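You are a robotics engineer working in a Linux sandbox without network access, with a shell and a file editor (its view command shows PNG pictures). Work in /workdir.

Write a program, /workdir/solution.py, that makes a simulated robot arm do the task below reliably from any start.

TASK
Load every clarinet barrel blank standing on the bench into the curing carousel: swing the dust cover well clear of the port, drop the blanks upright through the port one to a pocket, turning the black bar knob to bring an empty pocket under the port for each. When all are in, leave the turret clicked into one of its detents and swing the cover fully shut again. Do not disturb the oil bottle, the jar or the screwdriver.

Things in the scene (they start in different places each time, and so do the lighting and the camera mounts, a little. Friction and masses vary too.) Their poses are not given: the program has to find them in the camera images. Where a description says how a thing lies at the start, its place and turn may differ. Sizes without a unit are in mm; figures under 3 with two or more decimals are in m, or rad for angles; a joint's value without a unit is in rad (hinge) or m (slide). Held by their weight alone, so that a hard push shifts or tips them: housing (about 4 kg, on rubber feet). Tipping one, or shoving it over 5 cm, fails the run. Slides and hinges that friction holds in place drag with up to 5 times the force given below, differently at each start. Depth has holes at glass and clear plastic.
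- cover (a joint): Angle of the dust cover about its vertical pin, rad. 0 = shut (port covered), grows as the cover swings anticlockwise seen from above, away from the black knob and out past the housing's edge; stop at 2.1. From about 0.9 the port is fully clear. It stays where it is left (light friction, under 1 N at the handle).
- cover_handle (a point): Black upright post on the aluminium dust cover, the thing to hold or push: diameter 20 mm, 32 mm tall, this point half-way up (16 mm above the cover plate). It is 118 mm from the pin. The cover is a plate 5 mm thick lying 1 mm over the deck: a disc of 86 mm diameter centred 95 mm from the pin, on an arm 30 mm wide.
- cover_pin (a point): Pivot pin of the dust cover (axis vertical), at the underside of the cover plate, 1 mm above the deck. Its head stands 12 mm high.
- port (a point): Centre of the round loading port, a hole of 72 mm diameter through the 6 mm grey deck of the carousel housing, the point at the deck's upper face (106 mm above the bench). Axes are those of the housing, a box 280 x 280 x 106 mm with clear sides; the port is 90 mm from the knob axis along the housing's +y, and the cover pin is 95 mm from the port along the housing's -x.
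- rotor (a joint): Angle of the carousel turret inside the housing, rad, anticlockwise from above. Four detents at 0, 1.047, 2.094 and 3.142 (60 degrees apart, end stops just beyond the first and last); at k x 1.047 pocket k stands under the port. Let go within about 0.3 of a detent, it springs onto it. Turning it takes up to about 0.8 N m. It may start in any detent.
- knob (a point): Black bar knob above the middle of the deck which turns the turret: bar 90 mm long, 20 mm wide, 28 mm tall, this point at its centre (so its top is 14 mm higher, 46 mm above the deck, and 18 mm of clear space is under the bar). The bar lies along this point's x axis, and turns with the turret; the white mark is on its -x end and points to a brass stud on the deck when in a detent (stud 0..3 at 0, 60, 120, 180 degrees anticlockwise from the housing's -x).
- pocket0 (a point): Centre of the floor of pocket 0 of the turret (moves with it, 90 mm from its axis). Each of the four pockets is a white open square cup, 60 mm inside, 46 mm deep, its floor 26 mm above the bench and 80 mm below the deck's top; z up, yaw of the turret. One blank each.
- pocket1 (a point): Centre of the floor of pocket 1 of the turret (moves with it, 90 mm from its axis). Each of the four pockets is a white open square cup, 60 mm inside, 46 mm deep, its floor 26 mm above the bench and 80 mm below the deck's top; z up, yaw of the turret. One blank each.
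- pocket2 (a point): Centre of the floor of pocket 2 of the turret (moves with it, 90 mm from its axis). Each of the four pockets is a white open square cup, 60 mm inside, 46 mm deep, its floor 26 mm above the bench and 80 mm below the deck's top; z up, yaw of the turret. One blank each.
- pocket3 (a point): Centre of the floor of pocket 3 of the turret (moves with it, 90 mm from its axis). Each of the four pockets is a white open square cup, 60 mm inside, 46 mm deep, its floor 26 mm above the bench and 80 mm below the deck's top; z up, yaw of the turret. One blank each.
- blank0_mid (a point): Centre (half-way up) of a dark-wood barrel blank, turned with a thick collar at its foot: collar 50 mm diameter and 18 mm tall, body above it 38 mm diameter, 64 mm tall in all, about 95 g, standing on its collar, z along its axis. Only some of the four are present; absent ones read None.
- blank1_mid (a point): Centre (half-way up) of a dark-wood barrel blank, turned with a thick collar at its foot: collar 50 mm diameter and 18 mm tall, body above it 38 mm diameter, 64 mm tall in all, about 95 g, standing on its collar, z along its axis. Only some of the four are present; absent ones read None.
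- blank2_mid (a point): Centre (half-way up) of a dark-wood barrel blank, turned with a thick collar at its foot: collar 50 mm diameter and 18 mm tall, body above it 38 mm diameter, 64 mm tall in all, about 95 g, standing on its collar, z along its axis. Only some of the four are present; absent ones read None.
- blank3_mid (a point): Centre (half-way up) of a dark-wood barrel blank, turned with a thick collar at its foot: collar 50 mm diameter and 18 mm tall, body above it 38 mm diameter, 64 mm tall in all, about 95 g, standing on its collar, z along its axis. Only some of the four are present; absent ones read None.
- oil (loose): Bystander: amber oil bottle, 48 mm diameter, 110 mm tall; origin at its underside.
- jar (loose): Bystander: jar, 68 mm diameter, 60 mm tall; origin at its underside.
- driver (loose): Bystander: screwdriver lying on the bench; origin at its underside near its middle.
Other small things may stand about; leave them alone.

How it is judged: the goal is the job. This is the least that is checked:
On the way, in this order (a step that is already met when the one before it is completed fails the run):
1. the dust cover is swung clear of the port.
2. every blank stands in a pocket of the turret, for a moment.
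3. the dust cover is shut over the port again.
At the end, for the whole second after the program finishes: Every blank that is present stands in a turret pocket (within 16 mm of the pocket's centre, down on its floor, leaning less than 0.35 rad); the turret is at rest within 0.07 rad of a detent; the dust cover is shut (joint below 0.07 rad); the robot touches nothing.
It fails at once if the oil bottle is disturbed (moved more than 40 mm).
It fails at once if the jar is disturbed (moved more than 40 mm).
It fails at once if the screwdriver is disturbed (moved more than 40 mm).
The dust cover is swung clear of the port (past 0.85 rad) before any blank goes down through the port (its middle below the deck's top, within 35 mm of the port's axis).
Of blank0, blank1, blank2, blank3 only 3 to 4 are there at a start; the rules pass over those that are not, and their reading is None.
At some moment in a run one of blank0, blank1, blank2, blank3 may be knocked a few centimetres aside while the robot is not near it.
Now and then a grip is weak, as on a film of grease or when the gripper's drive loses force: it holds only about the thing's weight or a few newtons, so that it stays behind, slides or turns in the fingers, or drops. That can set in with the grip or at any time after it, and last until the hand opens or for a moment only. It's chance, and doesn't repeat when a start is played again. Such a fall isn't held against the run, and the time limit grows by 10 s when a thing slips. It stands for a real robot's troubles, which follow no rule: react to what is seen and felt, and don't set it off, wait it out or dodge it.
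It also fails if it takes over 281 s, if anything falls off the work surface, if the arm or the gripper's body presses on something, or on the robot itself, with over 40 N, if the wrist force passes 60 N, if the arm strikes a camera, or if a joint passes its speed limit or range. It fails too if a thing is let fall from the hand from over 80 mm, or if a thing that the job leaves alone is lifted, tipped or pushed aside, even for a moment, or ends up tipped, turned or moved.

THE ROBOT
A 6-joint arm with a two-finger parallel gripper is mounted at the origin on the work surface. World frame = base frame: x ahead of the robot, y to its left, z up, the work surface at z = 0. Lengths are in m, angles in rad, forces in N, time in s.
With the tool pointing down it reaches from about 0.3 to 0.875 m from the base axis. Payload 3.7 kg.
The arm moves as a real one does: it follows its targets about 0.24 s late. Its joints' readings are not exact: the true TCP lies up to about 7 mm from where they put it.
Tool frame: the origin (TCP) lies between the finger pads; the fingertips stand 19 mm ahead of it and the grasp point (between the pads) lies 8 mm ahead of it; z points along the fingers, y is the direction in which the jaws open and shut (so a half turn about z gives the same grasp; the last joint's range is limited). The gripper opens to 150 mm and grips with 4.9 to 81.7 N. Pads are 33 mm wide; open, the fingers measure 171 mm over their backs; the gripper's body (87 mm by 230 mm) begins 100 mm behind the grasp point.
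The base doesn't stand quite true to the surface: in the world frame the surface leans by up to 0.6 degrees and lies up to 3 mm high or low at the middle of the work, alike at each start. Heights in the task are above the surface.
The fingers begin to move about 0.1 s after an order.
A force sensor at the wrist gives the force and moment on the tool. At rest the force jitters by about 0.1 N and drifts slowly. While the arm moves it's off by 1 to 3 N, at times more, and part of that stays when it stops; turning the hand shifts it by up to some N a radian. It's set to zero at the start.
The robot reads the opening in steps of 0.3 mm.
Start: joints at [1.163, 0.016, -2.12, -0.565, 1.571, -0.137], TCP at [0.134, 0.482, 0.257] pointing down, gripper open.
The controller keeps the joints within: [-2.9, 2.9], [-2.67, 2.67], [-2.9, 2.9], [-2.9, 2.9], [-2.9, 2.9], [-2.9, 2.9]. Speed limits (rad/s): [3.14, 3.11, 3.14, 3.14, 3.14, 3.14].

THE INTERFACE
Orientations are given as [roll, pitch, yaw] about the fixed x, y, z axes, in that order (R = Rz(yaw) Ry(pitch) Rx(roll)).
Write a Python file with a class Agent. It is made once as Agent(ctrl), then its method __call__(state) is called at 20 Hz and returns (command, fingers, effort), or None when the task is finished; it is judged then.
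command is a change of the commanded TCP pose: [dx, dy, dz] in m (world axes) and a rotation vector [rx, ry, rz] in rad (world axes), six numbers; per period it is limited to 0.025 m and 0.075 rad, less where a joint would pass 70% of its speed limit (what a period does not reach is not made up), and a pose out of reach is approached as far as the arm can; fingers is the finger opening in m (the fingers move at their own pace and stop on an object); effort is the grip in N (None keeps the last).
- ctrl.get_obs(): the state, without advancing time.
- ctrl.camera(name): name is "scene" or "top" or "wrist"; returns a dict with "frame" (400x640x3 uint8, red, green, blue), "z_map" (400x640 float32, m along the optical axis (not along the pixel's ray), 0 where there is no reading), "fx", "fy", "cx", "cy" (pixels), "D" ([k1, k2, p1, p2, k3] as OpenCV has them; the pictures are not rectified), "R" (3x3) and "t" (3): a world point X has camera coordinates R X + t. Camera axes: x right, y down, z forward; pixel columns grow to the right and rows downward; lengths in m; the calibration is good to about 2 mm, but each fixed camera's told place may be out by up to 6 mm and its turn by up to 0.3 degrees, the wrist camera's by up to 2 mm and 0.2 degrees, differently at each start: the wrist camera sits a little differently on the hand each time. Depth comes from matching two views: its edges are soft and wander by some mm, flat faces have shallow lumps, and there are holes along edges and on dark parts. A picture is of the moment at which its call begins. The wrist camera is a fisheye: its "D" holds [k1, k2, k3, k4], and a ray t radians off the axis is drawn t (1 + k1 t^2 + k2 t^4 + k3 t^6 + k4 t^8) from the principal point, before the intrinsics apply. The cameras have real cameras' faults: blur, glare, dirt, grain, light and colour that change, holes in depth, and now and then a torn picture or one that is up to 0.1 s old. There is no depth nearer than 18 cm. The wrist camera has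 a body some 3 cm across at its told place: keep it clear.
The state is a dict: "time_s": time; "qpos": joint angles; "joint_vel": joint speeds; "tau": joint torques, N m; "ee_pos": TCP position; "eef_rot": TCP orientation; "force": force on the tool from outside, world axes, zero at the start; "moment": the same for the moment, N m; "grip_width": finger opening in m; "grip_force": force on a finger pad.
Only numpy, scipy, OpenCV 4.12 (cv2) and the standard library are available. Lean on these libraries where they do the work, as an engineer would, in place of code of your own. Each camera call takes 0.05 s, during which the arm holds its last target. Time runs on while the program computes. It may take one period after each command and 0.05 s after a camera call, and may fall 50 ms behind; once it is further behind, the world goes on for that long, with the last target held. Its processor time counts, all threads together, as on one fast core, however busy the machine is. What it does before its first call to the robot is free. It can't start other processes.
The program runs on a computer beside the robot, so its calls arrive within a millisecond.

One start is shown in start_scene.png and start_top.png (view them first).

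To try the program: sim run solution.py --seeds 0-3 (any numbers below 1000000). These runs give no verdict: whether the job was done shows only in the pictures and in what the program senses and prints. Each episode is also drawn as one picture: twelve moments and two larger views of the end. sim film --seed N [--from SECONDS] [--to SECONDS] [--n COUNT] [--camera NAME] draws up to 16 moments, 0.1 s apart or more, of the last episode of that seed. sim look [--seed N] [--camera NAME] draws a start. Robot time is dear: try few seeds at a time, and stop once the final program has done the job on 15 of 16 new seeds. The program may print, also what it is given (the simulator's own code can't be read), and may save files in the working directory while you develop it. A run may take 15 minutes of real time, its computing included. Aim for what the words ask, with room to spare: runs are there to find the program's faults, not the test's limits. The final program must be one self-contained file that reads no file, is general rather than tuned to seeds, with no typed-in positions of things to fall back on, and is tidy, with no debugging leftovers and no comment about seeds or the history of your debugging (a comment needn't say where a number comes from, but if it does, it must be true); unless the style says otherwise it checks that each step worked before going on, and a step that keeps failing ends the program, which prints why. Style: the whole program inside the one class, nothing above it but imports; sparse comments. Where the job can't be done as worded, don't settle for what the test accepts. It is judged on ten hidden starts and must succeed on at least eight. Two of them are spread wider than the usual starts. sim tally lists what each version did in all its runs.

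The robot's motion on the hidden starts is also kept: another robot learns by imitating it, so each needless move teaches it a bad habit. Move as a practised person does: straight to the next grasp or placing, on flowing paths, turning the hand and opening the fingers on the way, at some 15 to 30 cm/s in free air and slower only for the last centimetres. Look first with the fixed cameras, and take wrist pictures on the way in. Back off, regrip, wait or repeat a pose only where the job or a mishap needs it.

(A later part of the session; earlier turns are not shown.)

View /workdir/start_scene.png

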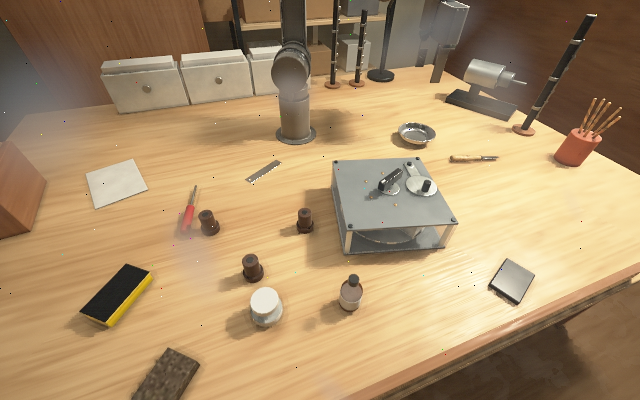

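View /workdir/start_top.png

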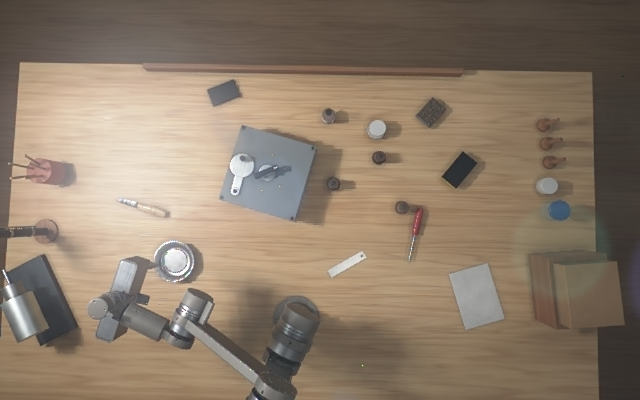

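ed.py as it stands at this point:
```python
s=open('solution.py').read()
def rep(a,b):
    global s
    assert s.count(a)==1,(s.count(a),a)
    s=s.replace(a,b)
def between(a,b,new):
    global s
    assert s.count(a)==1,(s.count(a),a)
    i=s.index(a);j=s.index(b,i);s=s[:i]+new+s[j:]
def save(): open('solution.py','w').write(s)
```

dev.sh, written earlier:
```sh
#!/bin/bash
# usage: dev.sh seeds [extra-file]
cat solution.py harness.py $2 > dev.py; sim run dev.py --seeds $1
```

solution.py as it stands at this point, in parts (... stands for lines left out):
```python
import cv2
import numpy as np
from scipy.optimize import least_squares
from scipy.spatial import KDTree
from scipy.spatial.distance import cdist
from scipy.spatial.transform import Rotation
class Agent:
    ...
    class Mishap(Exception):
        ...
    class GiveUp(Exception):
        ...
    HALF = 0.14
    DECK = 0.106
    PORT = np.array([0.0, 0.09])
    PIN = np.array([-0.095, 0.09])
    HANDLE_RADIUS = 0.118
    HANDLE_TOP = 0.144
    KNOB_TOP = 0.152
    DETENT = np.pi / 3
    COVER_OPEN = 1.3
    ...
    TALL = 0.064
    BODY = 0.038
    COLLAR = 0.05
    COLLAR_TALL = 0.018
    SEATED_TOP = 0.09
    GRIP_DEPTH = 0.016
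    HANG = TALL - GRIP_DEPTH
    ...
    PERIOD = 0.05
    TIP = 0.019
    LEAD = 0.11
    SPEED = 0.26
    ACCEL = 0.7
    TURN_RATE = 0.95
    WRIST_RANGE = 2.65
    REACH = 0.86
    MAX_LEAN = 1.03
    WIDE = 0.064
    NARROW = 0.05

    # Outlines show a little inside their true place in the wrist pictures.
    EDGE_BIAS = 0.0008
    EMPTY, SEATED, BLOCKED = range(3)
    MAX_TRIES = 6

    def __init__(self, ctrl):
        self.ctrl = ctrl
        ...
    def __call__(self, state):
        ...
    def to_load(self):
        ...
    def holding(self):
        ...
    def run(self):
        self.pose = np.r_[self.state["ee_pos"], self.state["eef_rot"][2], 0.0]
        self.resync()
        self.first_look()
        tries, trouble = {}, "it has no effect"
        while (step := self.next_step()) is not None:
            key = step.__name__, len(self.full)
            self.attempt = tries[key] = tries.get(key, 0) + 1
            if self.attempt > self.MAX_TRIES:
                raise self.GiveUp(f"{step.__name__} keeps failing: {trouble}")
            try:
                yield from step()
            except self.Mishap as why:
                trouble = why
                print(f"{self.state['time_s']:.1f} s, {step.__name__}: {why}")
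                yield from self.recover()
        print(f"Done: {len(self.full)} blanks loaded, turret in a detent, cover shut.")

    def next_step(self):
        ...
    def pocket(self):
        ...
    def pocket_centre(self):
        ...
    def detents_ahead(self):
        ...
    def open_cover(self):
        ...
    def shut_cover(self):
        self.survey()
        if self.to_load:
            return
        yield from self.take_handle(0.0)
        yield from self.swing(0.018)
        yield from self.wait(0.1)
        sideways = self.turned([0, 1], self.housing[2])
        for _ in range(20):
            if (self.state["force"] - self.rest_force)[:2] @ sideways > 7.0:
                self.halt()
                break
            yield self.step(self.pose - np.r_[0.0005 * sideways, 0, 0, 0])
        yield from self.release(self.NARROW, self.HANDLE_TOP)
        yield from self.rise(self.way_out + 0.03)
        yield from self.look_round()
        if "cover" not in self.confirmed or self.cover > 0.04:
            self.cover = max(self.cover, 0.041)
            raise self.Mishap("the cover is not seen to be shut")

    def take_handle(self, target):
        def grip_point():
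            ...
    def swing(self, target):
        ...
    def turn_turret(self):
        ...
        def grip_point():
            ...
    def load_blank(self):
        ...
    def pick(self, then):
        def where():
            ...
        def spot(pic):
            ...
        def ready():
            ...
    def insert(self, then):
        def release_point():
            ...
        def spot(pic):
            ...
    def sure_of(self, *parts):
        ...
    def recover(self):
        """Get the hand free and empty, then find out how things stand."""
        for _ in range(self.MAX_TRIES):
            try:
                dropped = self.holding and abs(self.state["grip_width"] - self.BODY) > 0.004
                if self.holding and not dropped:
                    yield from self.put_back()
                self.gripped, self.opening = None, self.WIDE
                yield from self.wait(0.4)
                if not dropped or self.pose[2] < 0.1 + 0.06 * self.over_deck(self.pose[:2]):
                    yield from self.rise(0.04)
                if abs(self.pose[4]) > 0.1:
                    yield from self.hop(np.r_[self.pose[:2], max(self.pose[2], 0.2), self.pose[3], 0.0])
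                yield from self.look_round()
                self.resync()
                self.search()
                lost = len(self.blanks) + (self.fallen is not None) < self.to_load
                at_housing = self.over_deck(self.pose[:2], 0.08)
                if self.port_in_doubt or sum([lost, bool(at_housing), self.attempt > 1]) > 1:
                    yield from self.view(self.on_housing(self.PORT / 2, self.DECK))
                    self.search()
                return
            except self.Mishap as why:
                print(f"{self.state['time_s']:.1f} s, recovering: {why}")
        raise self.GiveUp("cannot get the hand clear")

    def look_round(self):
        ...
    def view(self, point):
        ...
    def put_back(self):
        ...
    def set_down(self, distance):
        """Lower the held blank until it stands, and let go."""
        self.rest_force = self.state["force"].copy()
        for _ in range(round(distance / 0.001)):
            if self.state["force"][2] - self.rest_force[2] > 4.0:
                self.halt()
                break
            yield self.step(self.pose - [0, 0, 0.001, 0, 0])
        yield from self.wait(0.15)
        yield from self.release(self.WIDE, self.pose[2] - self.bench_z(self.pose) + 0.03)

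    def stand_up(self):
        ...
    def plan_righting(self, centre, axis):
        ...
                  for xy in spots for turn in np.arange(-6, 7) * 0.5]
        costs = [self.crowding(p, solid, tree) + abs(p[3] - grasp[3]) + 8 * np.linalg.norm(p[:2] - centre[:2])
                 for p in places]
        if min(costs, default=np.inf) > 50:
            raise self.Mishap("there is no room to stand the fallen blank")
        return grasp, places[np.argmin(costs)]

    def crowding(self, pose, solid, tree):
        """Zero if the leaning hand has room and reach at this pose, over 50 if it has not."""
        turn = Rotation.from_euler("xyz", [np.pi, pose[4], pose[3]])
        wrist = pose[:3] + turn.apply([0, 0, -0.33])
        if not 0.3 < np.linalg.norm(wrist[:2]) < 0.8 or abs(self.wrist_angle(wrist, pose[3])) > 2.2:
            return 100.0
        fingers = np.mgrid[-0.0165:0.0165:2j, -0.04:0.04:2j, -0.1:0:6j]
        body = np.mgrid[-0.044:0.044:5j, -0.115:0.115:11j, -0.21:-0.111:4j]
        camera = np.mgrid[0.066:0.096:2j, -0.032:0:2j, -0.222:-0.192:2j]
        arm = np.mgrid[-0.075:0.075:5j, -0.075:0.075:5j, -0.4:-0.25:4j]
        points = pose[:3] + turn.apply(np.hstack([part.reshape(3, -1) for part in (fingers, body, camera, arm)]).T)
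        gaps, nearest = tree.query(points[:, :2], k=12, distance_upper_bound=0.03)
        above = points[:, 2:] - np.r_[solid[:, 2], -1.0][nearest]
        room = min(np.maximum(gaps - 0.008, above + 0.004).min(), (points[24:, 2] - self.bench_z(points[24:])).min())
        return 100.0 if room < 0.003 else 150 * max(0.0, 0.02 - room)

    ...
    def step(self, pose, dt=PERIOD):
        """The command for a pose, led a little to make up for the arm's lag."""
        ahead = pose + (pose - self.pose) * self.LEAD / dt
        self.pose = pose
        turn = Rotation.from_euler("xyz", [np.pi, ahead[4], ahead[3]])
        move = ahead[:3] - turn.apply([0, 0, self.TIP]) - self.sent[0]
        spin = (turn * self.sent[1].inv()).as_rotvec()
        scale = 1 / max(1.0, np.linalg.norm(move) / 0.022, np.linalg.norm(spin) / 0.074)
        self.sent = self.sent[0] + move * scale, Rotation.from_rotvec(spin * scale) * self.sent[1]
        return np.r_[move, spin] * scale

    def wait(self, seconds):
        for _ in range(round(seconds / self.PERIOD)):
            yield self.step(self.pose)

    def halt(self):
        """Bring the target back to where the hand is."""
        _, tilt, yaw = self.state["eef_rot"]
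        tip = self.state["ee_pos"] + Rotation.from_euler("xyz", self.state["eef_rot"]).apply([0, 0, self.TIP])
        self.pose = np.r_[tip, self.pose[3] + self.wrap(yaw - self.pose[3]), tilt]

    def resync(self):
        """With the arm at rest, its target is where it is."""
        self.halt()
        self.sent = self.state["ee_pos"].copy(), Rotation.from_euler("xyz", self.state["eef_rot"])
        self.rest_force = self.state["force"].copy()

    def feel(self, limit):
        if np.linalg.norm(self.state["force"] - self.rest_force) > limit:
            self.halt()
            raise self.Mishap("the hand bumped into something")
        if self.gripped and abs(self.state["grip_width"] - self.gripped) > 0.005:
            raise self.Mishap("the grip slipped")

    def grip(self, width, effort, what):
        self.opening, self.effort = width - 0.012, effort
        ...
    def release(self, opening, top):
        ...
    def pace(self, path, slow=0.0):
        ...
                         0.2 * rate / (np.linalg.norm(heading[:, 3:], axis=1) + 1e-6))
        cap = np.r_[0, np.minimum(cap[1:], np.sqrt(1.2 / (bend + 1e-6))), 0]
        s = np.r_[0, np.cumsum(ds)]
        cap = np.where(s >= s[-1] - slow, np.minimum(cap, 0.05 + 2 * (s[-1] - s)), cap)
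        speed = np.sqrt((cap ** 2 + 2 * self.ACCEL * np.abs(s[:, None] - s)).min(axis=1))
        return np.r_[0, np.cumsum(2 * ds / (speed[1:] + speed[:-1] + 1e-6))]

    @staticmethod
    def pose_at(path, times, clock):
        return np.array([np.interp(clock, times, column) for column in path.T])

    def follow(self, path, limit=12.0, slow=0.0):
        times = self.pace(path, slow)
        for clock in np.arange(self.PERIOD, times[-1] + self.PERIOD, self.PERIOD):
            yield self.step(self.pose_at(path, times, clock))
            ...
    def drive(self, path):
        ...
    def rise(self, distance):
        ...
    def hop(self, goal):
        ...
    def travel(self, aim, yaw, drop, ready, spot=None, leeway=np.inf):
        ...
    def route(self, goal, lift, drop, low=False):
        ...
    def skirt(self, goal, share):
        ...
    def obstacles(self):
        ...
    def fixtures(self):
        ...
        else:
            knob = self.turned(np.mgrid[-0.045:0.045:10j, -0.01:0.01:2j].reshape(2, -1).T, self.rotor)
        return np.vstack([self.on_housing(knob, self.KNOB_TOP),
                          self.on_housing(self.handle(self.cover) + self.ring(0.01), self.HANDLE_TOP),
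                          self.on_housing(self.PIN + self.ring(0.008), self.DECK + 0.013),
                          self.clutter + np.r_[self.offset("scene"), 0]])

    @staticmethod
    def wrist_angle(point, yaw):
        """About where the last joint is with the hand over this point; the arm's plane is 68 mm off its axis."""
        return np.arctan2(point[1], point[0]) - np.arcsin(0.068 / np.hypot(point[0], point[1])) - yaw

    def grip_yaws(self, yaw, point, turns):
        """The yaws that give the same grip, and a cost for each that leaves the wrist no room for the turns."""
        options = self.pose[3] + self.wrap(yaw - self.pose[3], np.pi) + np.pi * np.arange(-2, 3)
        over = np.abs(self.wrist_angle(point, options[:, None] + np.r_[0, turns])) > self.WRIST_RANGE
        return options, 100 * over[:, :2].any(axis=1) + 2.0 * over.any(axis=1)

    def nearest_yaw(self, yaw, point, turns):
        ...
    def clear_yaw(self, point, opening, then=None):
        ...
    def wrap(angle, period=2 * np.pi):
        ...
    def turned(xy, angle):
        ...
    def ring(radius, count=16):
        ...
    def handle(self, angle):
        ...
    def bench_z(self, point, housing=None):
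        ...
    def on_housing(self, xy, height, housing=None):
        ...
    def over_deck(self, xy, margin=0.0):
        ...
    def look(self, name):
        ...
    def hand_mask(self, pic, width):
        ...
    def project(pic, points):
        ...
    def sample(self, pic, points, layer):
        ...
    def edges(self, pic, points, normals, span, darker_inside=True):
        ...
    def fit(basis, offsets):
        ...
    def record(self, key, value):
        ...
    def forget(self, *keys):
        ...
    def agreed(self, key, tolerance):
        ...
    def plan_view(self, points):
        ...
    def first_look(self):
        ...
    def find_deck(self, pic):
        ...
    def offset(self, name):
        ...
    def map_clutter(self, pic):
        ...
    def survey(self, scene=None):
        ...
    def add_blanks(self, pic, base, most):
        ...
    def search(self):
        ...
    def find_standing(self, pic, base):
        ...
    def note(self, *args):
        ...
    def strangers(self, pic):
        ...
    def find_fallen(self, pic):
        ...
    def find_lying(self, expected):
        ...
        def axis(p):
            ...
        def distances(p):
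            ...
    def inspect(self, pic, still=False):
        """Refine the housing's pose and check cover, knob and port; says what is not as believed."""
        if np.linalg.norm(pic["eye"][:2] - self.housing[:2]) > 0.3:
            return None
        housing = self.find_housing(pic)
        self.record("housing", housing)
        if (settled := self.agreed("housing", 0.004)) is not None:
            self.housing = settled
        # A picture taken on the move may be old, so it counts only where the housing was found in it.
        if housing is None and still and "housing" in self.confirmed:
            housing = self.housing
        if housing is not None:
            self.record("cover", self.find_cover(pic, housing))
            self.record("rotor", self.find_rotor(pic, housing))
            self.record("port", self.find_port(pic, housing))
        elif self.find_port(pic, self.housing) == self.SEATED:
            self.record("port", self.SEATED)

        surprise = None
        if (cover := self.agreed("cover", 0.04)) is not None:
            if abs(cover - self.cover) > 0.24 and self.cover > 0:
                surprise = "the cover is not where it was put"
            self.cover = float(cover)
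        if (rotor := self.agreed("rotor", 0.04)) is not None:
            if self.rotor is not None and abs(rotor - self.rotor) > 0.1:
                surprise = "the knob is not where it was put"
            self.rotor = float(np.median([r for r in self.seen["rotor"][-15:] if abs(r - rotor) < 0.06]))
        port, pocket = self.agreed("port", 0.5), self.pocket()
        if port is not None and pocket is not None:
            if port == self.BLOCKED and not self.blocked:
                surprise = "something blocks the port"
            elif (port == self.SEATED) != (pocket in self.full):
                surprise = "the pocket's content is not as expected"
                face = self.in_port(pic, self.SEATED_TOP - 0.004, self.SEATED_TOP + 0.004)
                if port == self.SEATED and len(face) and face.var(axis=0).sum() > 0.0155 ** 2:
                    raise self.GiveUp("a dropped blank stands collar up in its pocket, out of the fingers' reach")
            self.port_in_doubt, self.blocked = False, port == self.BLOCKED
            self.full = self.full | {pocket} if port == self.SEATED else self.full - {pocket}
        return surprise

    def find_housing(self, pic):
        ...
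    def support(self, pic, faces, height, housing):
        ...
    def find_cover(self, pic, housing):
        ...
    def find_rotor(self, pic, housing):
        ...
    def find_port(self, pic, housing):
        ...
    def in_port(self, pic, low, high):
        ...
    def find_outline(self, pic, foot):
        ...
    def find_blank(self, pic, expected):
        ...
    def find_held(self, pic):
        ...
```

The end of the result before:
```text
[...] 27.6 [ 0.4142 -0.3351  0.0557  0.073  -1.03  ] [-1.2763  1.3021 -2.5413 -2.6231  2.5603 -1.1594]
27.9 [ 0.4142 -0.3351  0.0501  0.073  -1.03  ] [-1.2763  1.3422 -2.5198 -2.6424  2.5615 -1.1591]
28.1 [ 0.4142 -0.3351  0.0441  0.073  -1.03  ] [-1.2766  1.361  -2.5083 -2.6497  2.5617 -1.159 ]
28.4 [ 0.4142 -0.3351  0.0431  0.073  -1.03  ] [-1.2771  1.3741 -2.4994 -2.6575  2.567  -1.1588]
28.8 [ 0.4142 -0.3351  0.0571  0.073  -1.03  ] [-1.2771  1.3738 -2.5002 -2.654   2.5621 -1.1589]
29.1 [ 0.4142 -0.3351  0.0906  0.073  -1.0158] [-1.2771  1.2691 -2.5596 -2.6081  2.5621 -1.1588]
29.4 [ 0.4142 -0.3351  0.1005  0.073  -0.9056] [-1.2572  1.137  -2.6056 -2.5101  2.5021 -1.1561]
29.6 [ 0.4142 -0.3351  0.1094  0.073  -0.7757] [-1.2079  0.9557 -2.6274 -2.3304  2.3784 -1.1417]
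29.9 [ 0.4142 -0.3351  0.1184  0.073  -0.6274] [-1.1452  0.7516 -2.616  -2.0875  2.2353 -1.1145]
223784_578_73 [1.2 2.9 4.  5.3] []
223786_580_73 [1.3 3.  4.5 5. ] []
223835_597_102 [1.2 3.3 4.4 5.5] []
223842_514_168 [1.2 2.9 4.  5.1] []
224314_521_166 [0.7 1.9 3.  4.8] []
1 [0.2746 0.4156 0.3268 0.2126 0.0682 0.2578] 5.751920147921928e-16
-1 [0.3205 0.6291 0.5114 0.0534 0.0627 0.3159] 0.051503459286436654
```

```bash
cd /workdir; python3 - <<'E'
from ed import *
rep("    # Outlines show","""    # Link lengths, fitted to the joint and TCP readings.
    SHOULDER, UPPER_ARM, FOREARM, WRIST_LINK, SIDE_STEP, TOOL = 0.2746, 0.4156, 0.3268, 0.2126, 0.0682, 0.2578

    # Outlines show""")
between("    def crowding(","        gaps, nearest",'''    def wrist_link(self, pose):
        """Points along the link that carries the hand, or None if the arm cannot comfortably take this pose."""
        pointing = Rotation.from_euler("xyz", [np.pi, pose[4], pose[3]]).apply([0, 0, 1])
        wrist = pose[:3] - (self.TOOL + self.TIP) * pointing
        if np.linalg.norm(wrist[:2]) < 0.25 or abs(self.wrist_angle(wrist, pose[3])) > 2.2:
            return None
        outward = self.turned([1, 0], self.wrist_angle(wrist, 0.0))
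        slope = np.arctan2(pointing[:2] @ outward, -pointing[2])
        root = wrist - self.WRIST_LINK * np.r_[outward * np.cos(slope), np.sin(slope)]
        out, up = root[:2] @ outward, root[2] - self.SHOULDER
        span = np.hypot(out, up)
        if out < 0.2 or np.hypot(out, abs(up) + 0.12) > self.UPPER_ARM + self.FOREARM - 0.01:
            return None
        forearm = np.arctan2(up, out) - np.arccos(
            (span ** 2 + self.FOREARM ** 2 - self.UPPER_ARM ** 2) / (2 * span * self.FOREARM))
        return np.linspace(root, wrist, 5) if abs(forearm - slope) < 2.55 else None

    def crowding(self, pose, solid, tree):
        """Zero if the leaning hand has room and reach at this pose, over 50 if it has not."""
        link = self.wrist_link(pose)
        if link is None:
            return 100.0
        fingers = np.mgrid[-0.0165:0.0165:2j, -0.04:0.04:2j, -0.1:0:6j]
        body = np.mgrid[-0.044:0.044:5j, -0.115:0.115:11j, -0.21:-0.111:4j]
        camera = np.mgrid[0.066:0.096:2j, -0.032:0:2j, -0.222:-0.192:2j]
        hand = np.hstack([part.reshape(3, -1) for part in (fingers, body, camera)]).T
        hand = pose[:3] + Rotation.from_euler("xyz", [np.pi, pose[4], pose[3]]).apply(hand)
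        belly = np.mgrid[-0.09:0.09:6j, -0.09:0.09:6j, -0.075:-0.075:1j].reshape(3, -1).T
        points = np.vstack([hand, (link[:, None] + belly).reshape(-1, 3)])
''')
between("    @staticmethod\n    def wrist_angle","    def grip_yaws",'''    def wrist_angle(self, point, yaw):
        """The last joint's angle with the hand upright at this point and yaw."""
        return np.arctan2(point[1], point[0]) - np.arcsin(self.SIDE_STEP / np.hypot(point[0], point[1])) - yaw

''')
rep('''        self.pose = pose
        turn =''','''        self.pose = pose
        self.trail = np.vstack([self.trail[-13:], pose[:3]])
        turn =''')
between("    def halt(self):","    def resync(",'''    def fingertips(self):
        return self.state["ee_pos"] + Rotation.from_euler("xyz", self.state["eef_rot"]).apply([0, 0, self.TIP])

    def halt(self):
        """Bring the target back to where the hand is."""
        _, tilt, yaw = self.state["eef_rot"]
        self.pose = np.r_[self.fingertips(), self.pose[3] + self.wrap(yaw - self.pose[3]), tilt]

''')
rep('''        self.halt()
        self.sent =''','''        self.halt()
        self.trail = self.pose[None, :3]
        self.sent =''')
rep('''            raise self.Mishap("the grip slipped")
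''','''            raise self.Mishap("the grip slipped")
        if np.linalg.norm(np.linspace(self.trail[:-1], self.trail[1:], 8) - self.fingertips(), axis=2).min() > 0.012:
            raise self.Mishap("the arm cannot follow its path")
''')
rep('''                yield from self.wait(0.4)
''','''                yield from self.wait(0.5)
                self.resync()
''')
rep('''                self.resync()
                self.search()''','''                self.search()''')
rep("if port is not None and pocket is not None:",'if port is not None and pocket is not None and "rotor" in self.confirmed:')
save()
E
sed -n '/def recover/,/def view/p' solution.py
cat > inj2.py <<'E'

H=Agent
class Agent(H):
    # lays the first two blanks on their sides on the bench, drops the cover handle once
    n=0;c=0
    def __call__(s,st):
        r=super().__call__(st)
        if r is None: return r
        if s.c==0 and s.gripped==.02 and s.effort==8 and s.pose[3]-s.housing[2]>.55: s.c=1
        if 0<s.c<5: s.c+=1; return r[0],.05,r[2]
        return r
    def insert(s,then):
        if s.n<2 and len(s.full)==s.n:
            s.n+=1
            g=np.r_[s.pose[:2],s.pose[2]+.05,s.pose[3],-.8 if s.n==1 else .8]
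            yield from s.hop(g)
            s.opening=.06
            yield from s.wait(.4)
            raise s.Mishap('injected')
        yield from super().insert(then)
E
./dev.sh 9-10 inj2.py; python3 rep.py 2
```

```text
    def recover(self):
        """Get the hand free and empty, then find out how things stand."""
        for _ in range(self.MAX_TRIES):
            try:
                dropped = self.holding and abs(self.state["grip_width"] - self.BODY) > 0.004
                if self.holding and not dropped:
                    yield from self.put_back()
                self.gripped, self.opening = None, self.WIDE
                yield from self.wait(0.5)
                self.resync()
                if not dropped or self.pose[2] < 0.1 + 0.06 * self.over_deck(self.pose[:2]):
                    yield from self.rise(0.04)
                if abs(self.pose[4]) > 0.1:
                    yield from self.hop(np.r_[self.pose[:2], max(self.pose[2], 0.2), self.pose[3], 0.0])
                yield from self.look_round()
                self.search()
                lost = len(self.blanks) + (self.fallen is not None) < self.to_load
                at_housing = self.over_deck(self.pose[:2], 0.08)
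                if self.port_in_doubt or sum([lost, bool(at_housing), self.attempt > 1]) > 1:
                    yield from self.view(self.on_housing(self.PORT / 2, self.DECK))
                    self.search()
                return
            except self.Mishap as why:
                print(f"{self.state['time_s']:.1f} s, recovering: {why}")
        raise self.GiveUp("cannot get the hand clear")

    def look_round(self):
        """Replace what is believed of the housing by what fresh pictures show."""
        yield from self.wait(0.1)
        self.forget("port")
        for _ in range(3):
            self.inspect(self.look("wrist"), still=True)
            yield self.step(self.pose)

    def view(self, point):
seed 9: ran (100.74 s, 0.49 s of it while the program computed)
  peaks (forces smoothed over 0.04 s; joint_speed as a share of its limit): {'wrist_N': 24.74, 'joint_speed': 0.48}
  printed:
    3.9 s, open_cover: the grip slipped
    17.8 s, load_blank: injected
    48.1 s, load_blank: injected
    Done: 4 blanks loaded, turret in a detent, cover shut.
    /workdir/logs/r_224825_518_191.pkl open@0.0 open@5.2 turn@8.0 load@11.3 stan@21.1 load@33.5 turn@38.5 load@41.9 stan@50.8 load@66.3 turn@71.8 load@75.3 turn@82.5 load@85.9 shut@93.2 end@99.0
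seed 10: ran (41.75 s, 0.1 s of it while the program computed)
  peaks (forces smoothed over 0.04 s; joint_speed as a share of its limit): {'wrist_N': 19.17, 'joint_speed': 0.53}
  printed:
    4.5 s, open_cover: the grip slipped
    21.1 s, load_blank: injected
    25.6 s, stand_up: there is no room to grip the fallen blank
    28.2 s, stand_up: there is no room to grip the fallen blank
    30.8 s, stand_up: there is no room to grip the fallen blank
    33.4 s, stand_up: there is no room to grip the fallen blank
    36.0 s, stand_up: there is no room to grip the fallen blank
    38.6 s, stand_up: there is no room to grip the fallen blank
    Giving up: stand_up keeps failing: there is no room to grip the fallen blank
    /workdir/logs/r_224663_548_50.pkl open@0.0 open@5.9 turn@8.4 load@15.0 stan@24.3 stan@27.1 stan@29.7 stan@32.3 stan@34.9 stan@37.5 stan@40.1
seed 9 drawn, picture: /workdir/pics/film_27_9.png
seed 10 drawn, picture: /workdir/pics/film_27_10.png
2 run
Traceback (most recent call last):
  File "/workdir/rep.py", line 16, in <module>
    print(f[7:-4],'rotor0',fmt(d['ev'][1][4]),'end',fmt(d['ev'][-1][3]),fmt(d['ev'][-1][4]),'stalls',t[1:][still].round(1),'q6',np.abs([l['st']['qpos'][5] for l in L]).max().round(2),'held',np.percentile(held,[10,50,90],axis=0).round(1).tolist(),'dH',fmt((d['ev'][-1][5]-d['ev'][1][5])[:3]*1000))
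                                                                                                                                                                                              ~~~~~~~~~~~~~^^^^^^^^^^^^^^^^^^^^^^^^
IndexError: index -1 is out of bounds for axis 0 with size 0
```

```bash
cd /workdir && wc -l solution.py && cat solution.py | sed -n 1,560p
```

```bash
cd /workdir && cat solution.py | sed -n 561,1200p
```

```bash
cd /workdir && cat harness.py inj2.py dev.sh L.py ed.py; sim tally
```

```text
1199 solution.py
import cv2
import numpy as np
from scipy.optimize import least_squares
from scipy.spatial import KDTree
from scipy.spatial.distance import cdist
from scipy.spatial.transform import Rotation


class Agent:
    """Loads the barrel blanks into the curing carousel.

    Every step is a generator that yields one command per period. A pose is
    [x, y, z, yaw, tilt] of the point between the fingertips. A height is
    measured from the bench, a z in the frame of the arm's own readings.
    """

    class Mishap(Exception):
        """A step did not work: recover, look, and decide again."""

    class GiveUp(Exception):
        """The job cannot be finished."""

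    # Housing, in its own frame.
    HALF = 0.14
    DECK = 0.106
    PORT = np.array([0.0, 0.09])
    PIN = np.array([-0.095, 0.09])
    HANDLE_RADIUS = 0.118
    HANDLE_TOP = 0.144
    KNOB_TOP = 0.152
    DETENT = np.pi / 3
    COVER_OPEN = 1.3

    # Blank.
    TALL = 0.064
    BODY = 0.038
    COLLAR = 0.05
    COLLAR_TALL = 0.018
    SEATED_TOP = 0.09
    GRIP_DEPTH = 0.016
    HANG = TALL - GRIP_DEPTH

    # Arm and hand.
    PERIOD = 0.05
    TIP = 0.019
    LEAD = 0.11
    SPEED = 0.26
    ACCEL = 0.7
    TURN_RATE = 0.95
    WRIST_RANGE = 2.65
    REACH = 0.86
    MAX_LEAN = 1.03
    WIDE = 0.064
    NARROW = 0.05

    # Link lengths, fitted to the joint and TCP readings.
    SHOULDER, UPPER_ARM, FOREARM, WRIST_LINK, SIDE_STEP, TOOL = 0.2746, 0.4156, 0.3268, 0.2126, 0.0682, 0.2578

    # Outlines show a little inside their true place in the wrist pictures.
    EDGE_BIAS = 0.0008
    EMPTY, SEATED, BLOCKED = range(3)
    MAX_TRIES = 6

    def __init__(self, ctrl):
        self.ctrl = ctrl
        self.rays = {}
        self.seen = {key: [] for key in ("housing", "cover", "rotor", "port", "top", "blank", "held")}
        self.confirmed = set()
        self.deck_seen = {}
        self.housing = None
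        self.cover = 0.0
        self.rotor = None
        self.full = set()
        self.port_in_doubt = False
        self.blocked = False
        self.total = 3
        self.blanks = []
        self.fallen = None
        self.clutter = None
        self.home = None
        self.held = np.zeros(2)
        self.attempt = 0
        self.gripped = None
        self.way_out = 0.0
        self.opening = 0.15
        self.effort = 15.0
        self.job = self.run()

    def __call__(self, state):
        self.state = state
        try:
            command = next(self.job)
        except StopIteration:
            return None
        except self.GiveUp as why:
            print(f"Giving up: {why}")
            return None
        return command, self.opening, self.effort

    @property
    def to_load(self):
        return max(self.total - len(self.full), 0)

    @property
    def holding(self):
        return self.gripped == self.BODY

    # ------------------------------------------------------------------ the job

    def run(self):
        self.pose = np.r_[self.state["ee_pos"], self.state["eef_rot"][2], 0.0]
        self.resync()
        self.first_look()
        tries, trouble = {}, "it has no effect"
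        while (step := self.next_step()) is not None:
            key = step.__name__, len(self.full)
            self.attempt = tries[key] = tries.get(key, 0) + 1
            if self.attempt > self.MAX_TRIES:
                raise self.GiveUp(f"{step.__name__} keeps failing: {trouble}")
            try:
                yield from step()
            except self.Mishap as why:
                trouble = why
                print(f"{self.state['time_s']:.1f} s, {step.__name__}: {why}")
                yield from self.recover()
        print(f"Done: {len(self.full)} blanks loaded, turret in a detent, cover shut.")

    def next_step(self):
        if self.to_load and self.cover < 1.05:
            return self.open_cover
        if self.pocket() is None or (self.to_load and self.pocket() in self.full):
            return self.turn_turret
        if self.to_load:
            return self.stand_up if self.fallen is not None else self.load_blank
        if self.cover > 0.04:
            return self.shut_cover
        return None

    def pocket(self):
        """The pocket under the port, or None between detents."""
        if self.rotor is None:
            return None
        k = int(round(self.rotor / self.DETENT))
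        return k if abs(self.rotor - k * self.DETENT) < (0.075 if self.to_load else 0.05) else None

    def pocket_centre(self):
        """Friction can hold the pocket a little off the port's centre."""
        return self.turned(self.PORT, self.wrap(self.rotor, self.DETENT))

    def detents_ahead(self):
        """Rotor angles for the remaining blanks, in the order with least turning."""
        now = self.rotor / self.DETENT
        empty = [k for k in range(4) if k not in self.full]
        if not self.to_load:
            return [np.clip(round(now), 0, 3) * self.DETENT]
        runs = [empty[i:i + self.to_load] for i in range(len(empty) - self.to_load + 1)]
        orders = [sorted(run[::way], key=lambda k: abs(k - now) > 0.1) for run in runs for way in (1, -1)]
        best = min(orders, key=lambda order: np.abs(np.diff([now] + order)).sum())
        return [k * self.DETENT for k in best]

    def open_cover(self):
        if self.attempt > 2 and not self.seen["cover"] and self.cover == 0:
            # No handle where it was expected: the port is on another side of the square.
            self.housing[2], self.rotor = self.wrap(self.housing[2] + np.pi / 2), None
            self.forget("housing", "rotor")
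        yield from self.take_handle(self.COVER_OPEN)
        yield from self.swing(self.COVER_OPEN)
        yield from self.release(self.WIDE, self.HANDLE_TOP)

    def shut_cover(self):
        self.survey()
        if self.to_load:
            return
        yield from self.take_handle(0.0)
        yield from self.swing(0.018)
        yield from self.wait(0.1)
        sideways = self.turned([0, 1], self.housing[2])
        for _ in range(20):
            if (self.state["force"] - self.rest_force)[:2] @ sideways > 7.0:
                self.halt()
                break
            yield self.step(self.pose - np.r_[0.0005 * sideways, 0, 0, 0])
        yield from self.release(self.NARROW, self.HANDLE_TOP)
        yield from self.rise(self.way_out + 0.03)
        yield from self.look_round()
        if "cover" not in self.confirmed or self.cover > 0.04:
            self.cover = max(self.cover, 0.041)
            raise self.Mishap("the cover is not seen to be shut")

    def take_handle(self, target):
        def grip_point():
            return self.on_housing(self.handle(self.cover), self.HANDLE_TOP - 0.022)

        yaw = self.nearest_yaw(self.housing[2] + self.cover, grip_point(), [target - self.cover])
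        self.opening = self.NARROW
        yield from self.travel(grip_point, yaw, 0.036, lambda: self.sure_of("cover"))
        yield from self.grip(0.02, 8.0, "cover's handle")

    def swing(self, target):
        """Carry the handle round the pin, turning the hand with it."""
        pin = self.on_housing(self.PIN, self.HANDLE_TOP - 0.022)[:2]
        arm = self.pose[:2] - pin
        turns = np.linspace(0, target - self.wrap(np.arctan2(arm[1], arm[0]) - self.housing[2]), 60)
        moves = np.array([self.turned(arm, turn) - arm for turn in turns])
        self.forget("cover")
        start_yaw = self.pose[3]
        try:
            yield from self.drive(self.pose + np.c_[moves, moves @ self.housing[4:], turns, 0 * turns])
        finally:
            self.cover = target - turns[-1] + self.pose[3] - start_yaw

    def turn_turret(self):
        if self.rotor is None:
            raise self.Mishap("the knob has not been made out")

        def grip_point():
            return self.on_housing([0, 0], self.KNOB_TOP - 0.022)

        start, ahead = self.rotor, self.detents_ahead()
        yaw = self.nearest_yaw(self.housing[2] + start, grip_point(), np.subtract(ahead, start))
        self.opening = self.NARROW
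        yield from self.travel(grip_point, yaw, 0.036, lambda: self.sure_of("rotor"))
        yield from self.grip(0.02, 60.0, "knob")

        start += self.wrap(self.pose[3] - self.housing[2] - start, np.pi)
        self.forget("rotor")
        yield from self.drive(self.pose + np.linspace(0, ahead[0] - start, 40)[:, None] * [0, 0, 0, 1, 0])
        self.rotor = ahead[0]
        yield from self.release(self.WIDE if self.to_load else self.NARROW, self.KNOB_TOP)

    def load_blank(self):
        self.survey()
        port = self.on_housing(self.PORT, 0.0)
        self.blanks.sort(key=lambda foot: np.linalg.norm(foot[:2] - port[:2]))
        if self.blocked and not (self.blanks and np.linalg.norm(self.blanks[0][:2] - port[:2]) < 0.07):
            raise self.Mishap("a blank is jammed in the port, where the fingers cannot take it")
        if not self.blanks:
            raise self.Mishap("a blank is missing")
        if self.to_load > 1:
            turns = np.subtract(self.detents_ahead()[1:], self.rotor)
            then = self.grip_yaws(self.housing[2] + self.rotor, self.housing[:2], turns)
        else:
            then = self.grip_yaws(self.housing[2] + self.cover, port, [-self.cover])
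        yield from self.pick(then)
        yield from self.insert(then)

    def pick(self, then):
        def where():
            sightings = next((self.seen[key] for key in ("blank", "top") if len(self.seen[key]) > 1), [foot])
            return np.median(sightings[-3:], axis=0)

        def spot(pic):
            top, outline = self.find_blank(pic, where())
            self.record("top", top)
            self.record("blank", outline)

        def ready():
            return any(self.agreed(key, 0.008) is not None for key in ("blank", "top"))

        foot = self.blanks.pop(0)
        self.forget("top", "blank", "held")
        self.opening = self.WIDE
        up, arrived = np.array([0, 0, self.HANG]), False
        while not arrived:
            foot = where()
            yaw = self.clear_yaw(foot + up, self.WIDE, then)
            arrived = yield from self.travel(lambda: where() + up, yaw, self.GRIP_DEPTH + 0.014, ready, spot, 0.02)
        self.home = self.pose.copy()
        yield from self.grip(self.BODY, 15.0, "blank")
        self.way_out = self.GRIP_DEPTH + 0.004

    def insert(self, then):
        def release_point():
            return self.on_housing(self.pocket_centre(), self.DECK + 0.005) - np.r_[self.turned(self.held, yaw), 0]

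        def spot(pic):
            self.record("held", self.find_held(pic))
            if len(self.seen["held"]) > 2:
                self.held = np.median(self.seen["held"], axis=0)

        pocket, yaw = self.pocket(), self.pose[3]
        yaw = self.clear_yaw(release_point(), self.NARROW, then)
        yield from self.travel(release_point, yaw, self.HANG + 0.018, lambda: self.sure_of("rotor", "cover"), spot)
        yield from self.wait(0.05)
        self.full.add(pocket)
        self.port_in_doubt = True
        self.forget("port")
        yield from self.release(self.NARROW, self.DECK + 0.01)

    def sure_of(self, *parts):
        return not self.port_in_doubt and self.confirmed >= {"housing", *parts}

    # ------------------------------------------------------------------ mishaps

    def recover(self):
        """Get the hand free and empty, then find out how things stand."""
        for _ in range(self.MAX_TRIES):
            try:
                dropped = self.holding and abs(self.state["grip_width"] - self.BODY) > 0.004
                if self.holding and not dropped:
                    yield from self.put_back()
                self.gripped, self.opening = None, self.WIDE
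                yield from self.wait(0.5)
                self.resync()
                if not dropped or self.pose[2] < 0.1 + 0.06 * self.over_deck(self.pose[:2]):
                    yield from self.rise(0.04)
                if abs(self.pose[4]) > 0.1:
                    yield from self.hop(np.r_[self.pose[:2], max(self.pose[2], 0.2), self.pose[3], 0.0])
                yield from self.look_round()
                self.search()
                lost = len(self.blanks) + (self.fallen is not None) < self.to_load
                at_housing = self.over_deck(self.pose[:2], 0.08)
                if self.port_in_doubt or sum([lost, bool(at_housing), self.attempt > 1]) > 1:
                    yield from self.view(self.on_housing(self.PORT / 2, self.DECK))
                    self.search()
                return
            except self.Mishap as why:
                print(f"{self.state['time_s']:.1f} s, recovering: {why}")
        raise self.GiveUp("cannot get the hand clear")

    def look_round(self):
        """Replace what is believed of the housing by what fresh pictures show."""
        yield from self.wait(0.1)
        self.forget("port")
        for _ in range(3):
            self.inspect(self.look("wrist"), still=True)
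            yield self.step(self.pose)

    def view(self, point):
        """Take the wrist camera over a point, with the fingers out of its way."""
        goal = np.r_[point[:2] - self.turned([0.06, 0], self.pose[3]), max(point[2] + 0.09, 0.14)]
        yield from self.travel(lambda: goal, self.clear_yaw(goal, self.WIDE), 0.0, lambda: True)
        yield from self.look_round()

    def put_back(self):
        yield from self.rise(0.03)
        yield from self.hop(self.home + [0, 0, 0.012, 0, 0])
        yield from self.set_down(0.012)

    def set_down(self, distance):
        """Lower the held blank until it stands, and let go."""
        self.rest_force = self.state["force"].copy()
        for _ in range(round(distance / 0.001)):
            if self.state["force"][2] - self.rest_force[2] > 4.0:
                self.halt()
                break
            yield self.step(self.pose - [0, 0, 0.001, 0, 0])
        yield from self.wait(0.15)
        yield from self.release(self.WIDE, self.pose[2] - self.bench_z(self.pose) + 0.03)

    def stand_up(self):
        """Grip a fallen blank with the hand leaning one way, and set it down leaning the other."""
        yield from self.view(self.fallen)
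        shape = self.find_lying(self.fallen)
        self.fallen = None
        if shape is None:
            raise self.Mishap("the fallen blank has not been made out")
        grasp, place = self.plan_righting(*shape)
        self.opening = self.WIDE
        yield from self.hop(grasp)
        yield from self.wait(0.1)
        yield from self.grip(self.BODY, 40.0, "fallen blank")
        self.home = place
        yield from self.hop(place + [0, 0, 0.01, 0, 0])
        yield from self.set_down(0.011)
        yield from self.hop(np.r_[place[:2], place[2] + 0.1, place[3], 0.0])
        self.search()

    def plan_righting(self, centre, axis):
        """The poses in which to take a fallen blank and to stand it on a free spot."""
        solid = self.obstacles()
        tree = KDTree(solid[:, :2])
        floor = self.bench_z(centre) + self.DECK * self.over_deck(centre[:2])
        heading, swing = np.arctan2(axis[1], axis[0]), np.arccos(axis[2])
        spots = [centre[:2] + 0.03 * np.array([i, j]) for i in range(-9, 10) for j in range(-9, 10)]
        spots = [xy for xy in spots if 0.36 < np.linalg.norm(xy) < 0.74 and xy[0] > 0.25 and tree.query(xy)[0] > 0.065]
        spots = sorted(spots, key=lambda xy: np.linalg.norm(xy - centre[:2]))[:120:5]

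        grasps = []
        for lean in np.array([0.45, 0.35, 0.25, 0.17]) * swing:
            for shift in (0.005, 0.014):
                tip = centre + shift * axis
                tip[2] = max(tip[2] - 0.007, floor + 0.005 + 0.0165 * np.sin(lean))
                for side in (1, -1):
                    yaw = self.pose[3] + self.wrap(heading + (side < 0) * np.pi - self.pose[3])
                    for pose in np.r_[tip, yaw, side * lean] + np.outer([0, -1, 1], [0, 0, 0, 2 * np.pi, 0]):
                        cost = self.crowding(pose, solid, tree) + 0.2 * abs(pose[3] - self.pose[3]) - 3 * lean
                        grasps.append((cost + 20 * shift, pose, side))
        cost, grasp, side = min(grasps, key=lambda option: option[0])
        if cost > 50:
            raise self.Mishap("there is no room to grip the fallen blank")

        # Past the hand's steepest lean, the blank is left to rock onto its foot.
        left = max(swing - abs(grasp[4]) - self.MAX_LEAN, 0.0)
        up = (self.TALL / 2 + (grasp[:3] - centre) @ axis) * np.cos(left) + self.COLLAR / 2 * np.sin(left)
        places = [np.r_[xy, self.bench_z(xy) + up, grasp[3] + turn, grasp[4] - side * (swing - left)]
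                  for xy in spots for turn in np.arange(-6, 7) * 0.5]
        costs = [self.crowding(p, solid, tree) + abs(p[3] - grasp[3]) + 8 * np.linalg.norm(p[:2] - centre[:2])
                 for p in places]
        if min(costs, default=np.inf) > 50:
            raise self.Mishap("there is no room to stand the fallen blank")
        return grasp, places[np.argmin(costs)]

    def wrist_link(self, pose):
        """Points along the link that carries the hand, or None if the arm cannot comfortably take this pose."""
        pointing = Rotation.from_euler("xyz", [np.pi, pose[4], pose[3]]).apply([0, 0, 1])
        wrist = pose[:3] - (self.TOOL + self.TIP) * pointing
        if np.linalg.norm(wrist[:2]) < 0.25 or abs(self.wrist_angle(wrist, pose[3])) > 2.2:
            return None
        outward = self.turned([1, 0], self.wrist_angle(wrist, 0.0))
        slope = np.arctan2(pointing[:2] @ outward, -pointing[2])
        root = wrist - self.WRIST_LINK * np.r_[outward * np.cos(slope), np.sin(slope)]
        out, up = root[:2] @ outward, root[2] - self.SHOULDER
        span = np.hypot(out, up)
        if out < 0.2 or np.hypot(out, abs(up) + 0.12) > self.UPPER_ARM + self.FOREARM - 0.01:
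            return None
        forearm = np.arctan2(up, out) - np.arccos(
            (span ** 2 + self.FOREARM ** 2 - self.UPPER_ARM ** 2) / (2 * span * self.FOREARM))
        return np.linspace(root, wrist, 5) if abs(forearm - slope) < 2.55 else None

    def crowding(self, pose, solid, tree):
        """Zero if the leaning hand has room and reach at this pose, over 50 if it has not."""
        link = self.wrist_link(pose)
        if link is None:
            return 100.0
        fingers = np.mgrid[-0.0165:0.0165:2j, -0.04:0.04:2j, -0.1:0:6j]
        body = np.mgrid[-0.044:0.044:5j, -0.115:0.115:11j, -0.21:-0.111:4j]
        camera = np.mgrid[0.066:0.096:2j, -0.032:0:2j, -0.222:-0.192:2j]
        hand = np.hstack([part.reshape(3, -1) for part in (fingers, body, camera)]).T
        hand = pose[:3] + Rotation.from_euler("xyz", [np.pi, pose[4], pose[3]]).apply(hand)
        belly = np.mgrid[-0.09:0.09:6j, -0.09:0.09:6j, -0.075:-0.075:1j].reshape(3, -1).T
        points = np.vstack([hand, (link[:, None] + belly).reshape(-1, 3)])
        gaps, nearest = tree.query(points[:, :2], k=12, distance_upper_bound=0.03)
        above = points[:, 2:] - np.r_[solid[:, 2], -1.0][nearest]
        room = min(np.maximum(gaps - 0.008, above + 0.004).min(), (points[24:, 2] - self.bench_z(points[24:])).min())
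        return 100.0 if room < 0.003 else 150 * max(0.0, 0.02 - room)

    # ------------------------------------------------------------------ motion

    def step(self, pose, dt=PERIOD):
        """The command for a pose, led a little to make up for the arm's lag."""
        ahead = pose + (pose - self.pose) * self.LEAD / dt
        self.pose = pose
        self.trail = np.vstack([self.trail[-13:], pose[:3]])
        turn = Rotation.from_euler("xyz", [np.pi, ahead[4], ahead[3]])
        move = ahead[:3] - turn.apply([0, 0, self.TIP]) - self.sent[0]
        spin = (turn * self.sent[1].inv()).as_rotvec()
        scale = 1 / max(1.0, np.linalg.norm(move) / 0.022, np.linalg.norm(spin) / 0.074)
        self.sent = self.sent[0] + move * scale, Rotation.from_rotvec(spin * scale) * self.sent[1]
        return np.r_[move, spin] * scale

    def wait(self, seconds):
        for _ in range(round(seconds / self.PERIOD)):
            yield self.step(self.pose)

    def fingertips(self):
        return self.state["ee_pos"] + Rotation.from_euler("xyz", self.state["eef_rot"]).apply([0, 0, self.TIP])

    def halt(self):
        """Bring the target back to where the hand is."""
        _, tilt, yaw = self.state["eef_rot"]
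        self.pose = np.r_[self.fingertips(), self.pose[3] + self.wrap(yaw - self.pose[3]), tilt]

    def resync(self):
        """With the arm at rest, its target is where it is."""
        self.halt()
        self.trail = self.pose[None, :3]
        self.sent = self.state["ee_pos"].copy(), Rotation.from_euler("xyz", self.state["eef_rot"])
        self.rest_force = self.state["force"].copy()

    def feel(self, limit):
        if np.linalg.norm(self.state["force"] - self.rest_force) > limit:
            self.halt()
            raise self.Mishap("the hand bumped into something")
        if self.gripped and abs(self.state["grip_width"] - self.gripped) > 0.005:
            raise self.Mishap("the grip slipped")
        if np.linalg.norm(np.linspace(self.trail[:-1], self.trail[1:], 8) - self.fingertips(), axis=2).min() > 0.012:
            raise self.Mishap("the arm cannot follow its path")

    def grip(self, width, effort, what):
        self.opening, self.effort = width - 0.012, effort
        yield from self.wait(0.15)
        self.rest_force = self.state["force"].copy()
        for _ in range(16):
            before = self.state["grip_width"]
            yield from self.wait(self.PERIOD)
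            if before - self.state["grip_width"] < 0.001 and before < width + 0.004:
                break
        if abs(self.state["grip_width"] - width) > 0.004:
            raise self.Mishap(f"missed the {what}")
        self.gripped, self.blocked = width, False
        self.forget("port")

    def release(self, opening, top):
        """Open the fingers; the next move starts by lifting them over the height `top`."""
        before = self.state["grip_width"]
        self.gripped, self.opening = None, opening
        self.way_out = top + 0.012 + self.bench_z(self.pose) - self.pose[2]
        for _ in range(12):
            yield from self.wait(self.PERIOD)
            if self.state["grip_width"] > min(before + 0.007, opening - 0.002):
                return
        raise self.Mishap("the fingers did not open")

    def pace(self, path, slow=0.0):
        """Times for the poses of a path, from rest to rest, easing off over the last `slow` of it."""
        steps = np.diff(path * [1, 1, 1, 0.2, 0.3], axis=0)
        ds = np.linalg.norm(steps, axis=1) + 1e-9
        heading = steps / ds[:, None]
        bend = np.linalg.norm(np.diff(heading, axis=0), axis=1) / (ds[1:] + ds[:-1]) * 2
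        rate = self.TURN_RATE * np.cos(path[1:, 4])
        cap = np.minimum(self.SPEED / (np.linalg.norm(heading[:, :3], axis=1) + 1e-6),
                         0.2 * rate / (np.linalg.norm(heading[:, 3:], axis=1) + 1e-6))
        cap = np.r_[0, np.minimum(cap[1:], np.sqrt(1.2 / (bend + 1e-6))), 0]
        s = np.r_[0, np.cumsum(ds)]
        cap = np.where(s >= s[-1] - slow, np.minimum(cap, 0.05 + 2 * (s[-1] - s)), cap)
        speed = np.sqrt((cap ** 2 + 2 * self.ACCEL * np.abs(s[:, None] - s)).min(axis=1))
        return np.r_[0, np.cumsum(2 * ds / (speed[1:] + speed[:-1] + 1e-6))]

    @staticmethod
    def pose_at(path, times, clock):
        return np.array([np.interp(clock, times, column) for column in path.T])

    def follow(self, path, limit=12.0, slow=0.0):
        times = self.pace(path, slow)
        for clock in np.arange(self.PERIOD, times[-1] + self.PERIOD, self.PERIOD):
            yield self.step(self.pose_at(path, times, clock))
            self.feel(limit)

    def drive(self, path):
        """Follow a path while holding part of the housing, giving way so that its hinge sets the axis."""
        times, give, rest_torque = self.pace(path), np.zeros(5), self.state["moment"][2]
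        for clock in np.arange(self.PERIOD, times[-1] + 0.1, self.PERIOD):
            push = self.state["force"] - self.rest_force
            give[:3] += 1e-5 * (push - np.clip(push, -3.0, 3.0))
            yield self.step(self.pose_at(path, times, clock) + give)
            self.feel(38.0)
            if abs(self.state["moment"][2] - rest_torque) > 2.2:
                self.halt()
                raise self.Mishap("it is jammed")

    def rise(self, distance):
        self.way_out, self.rest_force = 0.0, self.state["force"].copy()
        yield from self.follow(np.linspace(self.pose, self.pose + [0, 0, distance, 0, 0], 20), limit=35.0)

    def hop(self, goal):
        """Move and turn high enough for the whole hand, however it leans."""
        solid = self.obstacles()
        near = cdist(np.linspace(self.pose[:2], goal[:2], 8), solid[:, :2]).min(axis=0) < 0.2
        safe = solid[near, 2].max(initial=0.04) + (0.065 if self.holding else 0.025)
        self.way_out, self.rest_force = 0.0, self.state["force"].copy()
        path = self.route(goal, max(safe - self.pose[2], 0.0), max(safe - goal[2], 0.0))[0]
        yield from self.follow(path, slow=0.03)

    def travel(self, aim, yaw, drop, ready, spot=None, leeway=np.inf):
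        """Arch over to aim(), which wrist pictures refine on the way.

        The last `drop` is vertical and is begun only once ready(). Returns
        False if the goal has moved by more than `leeway` and needs a new path.
        """
```

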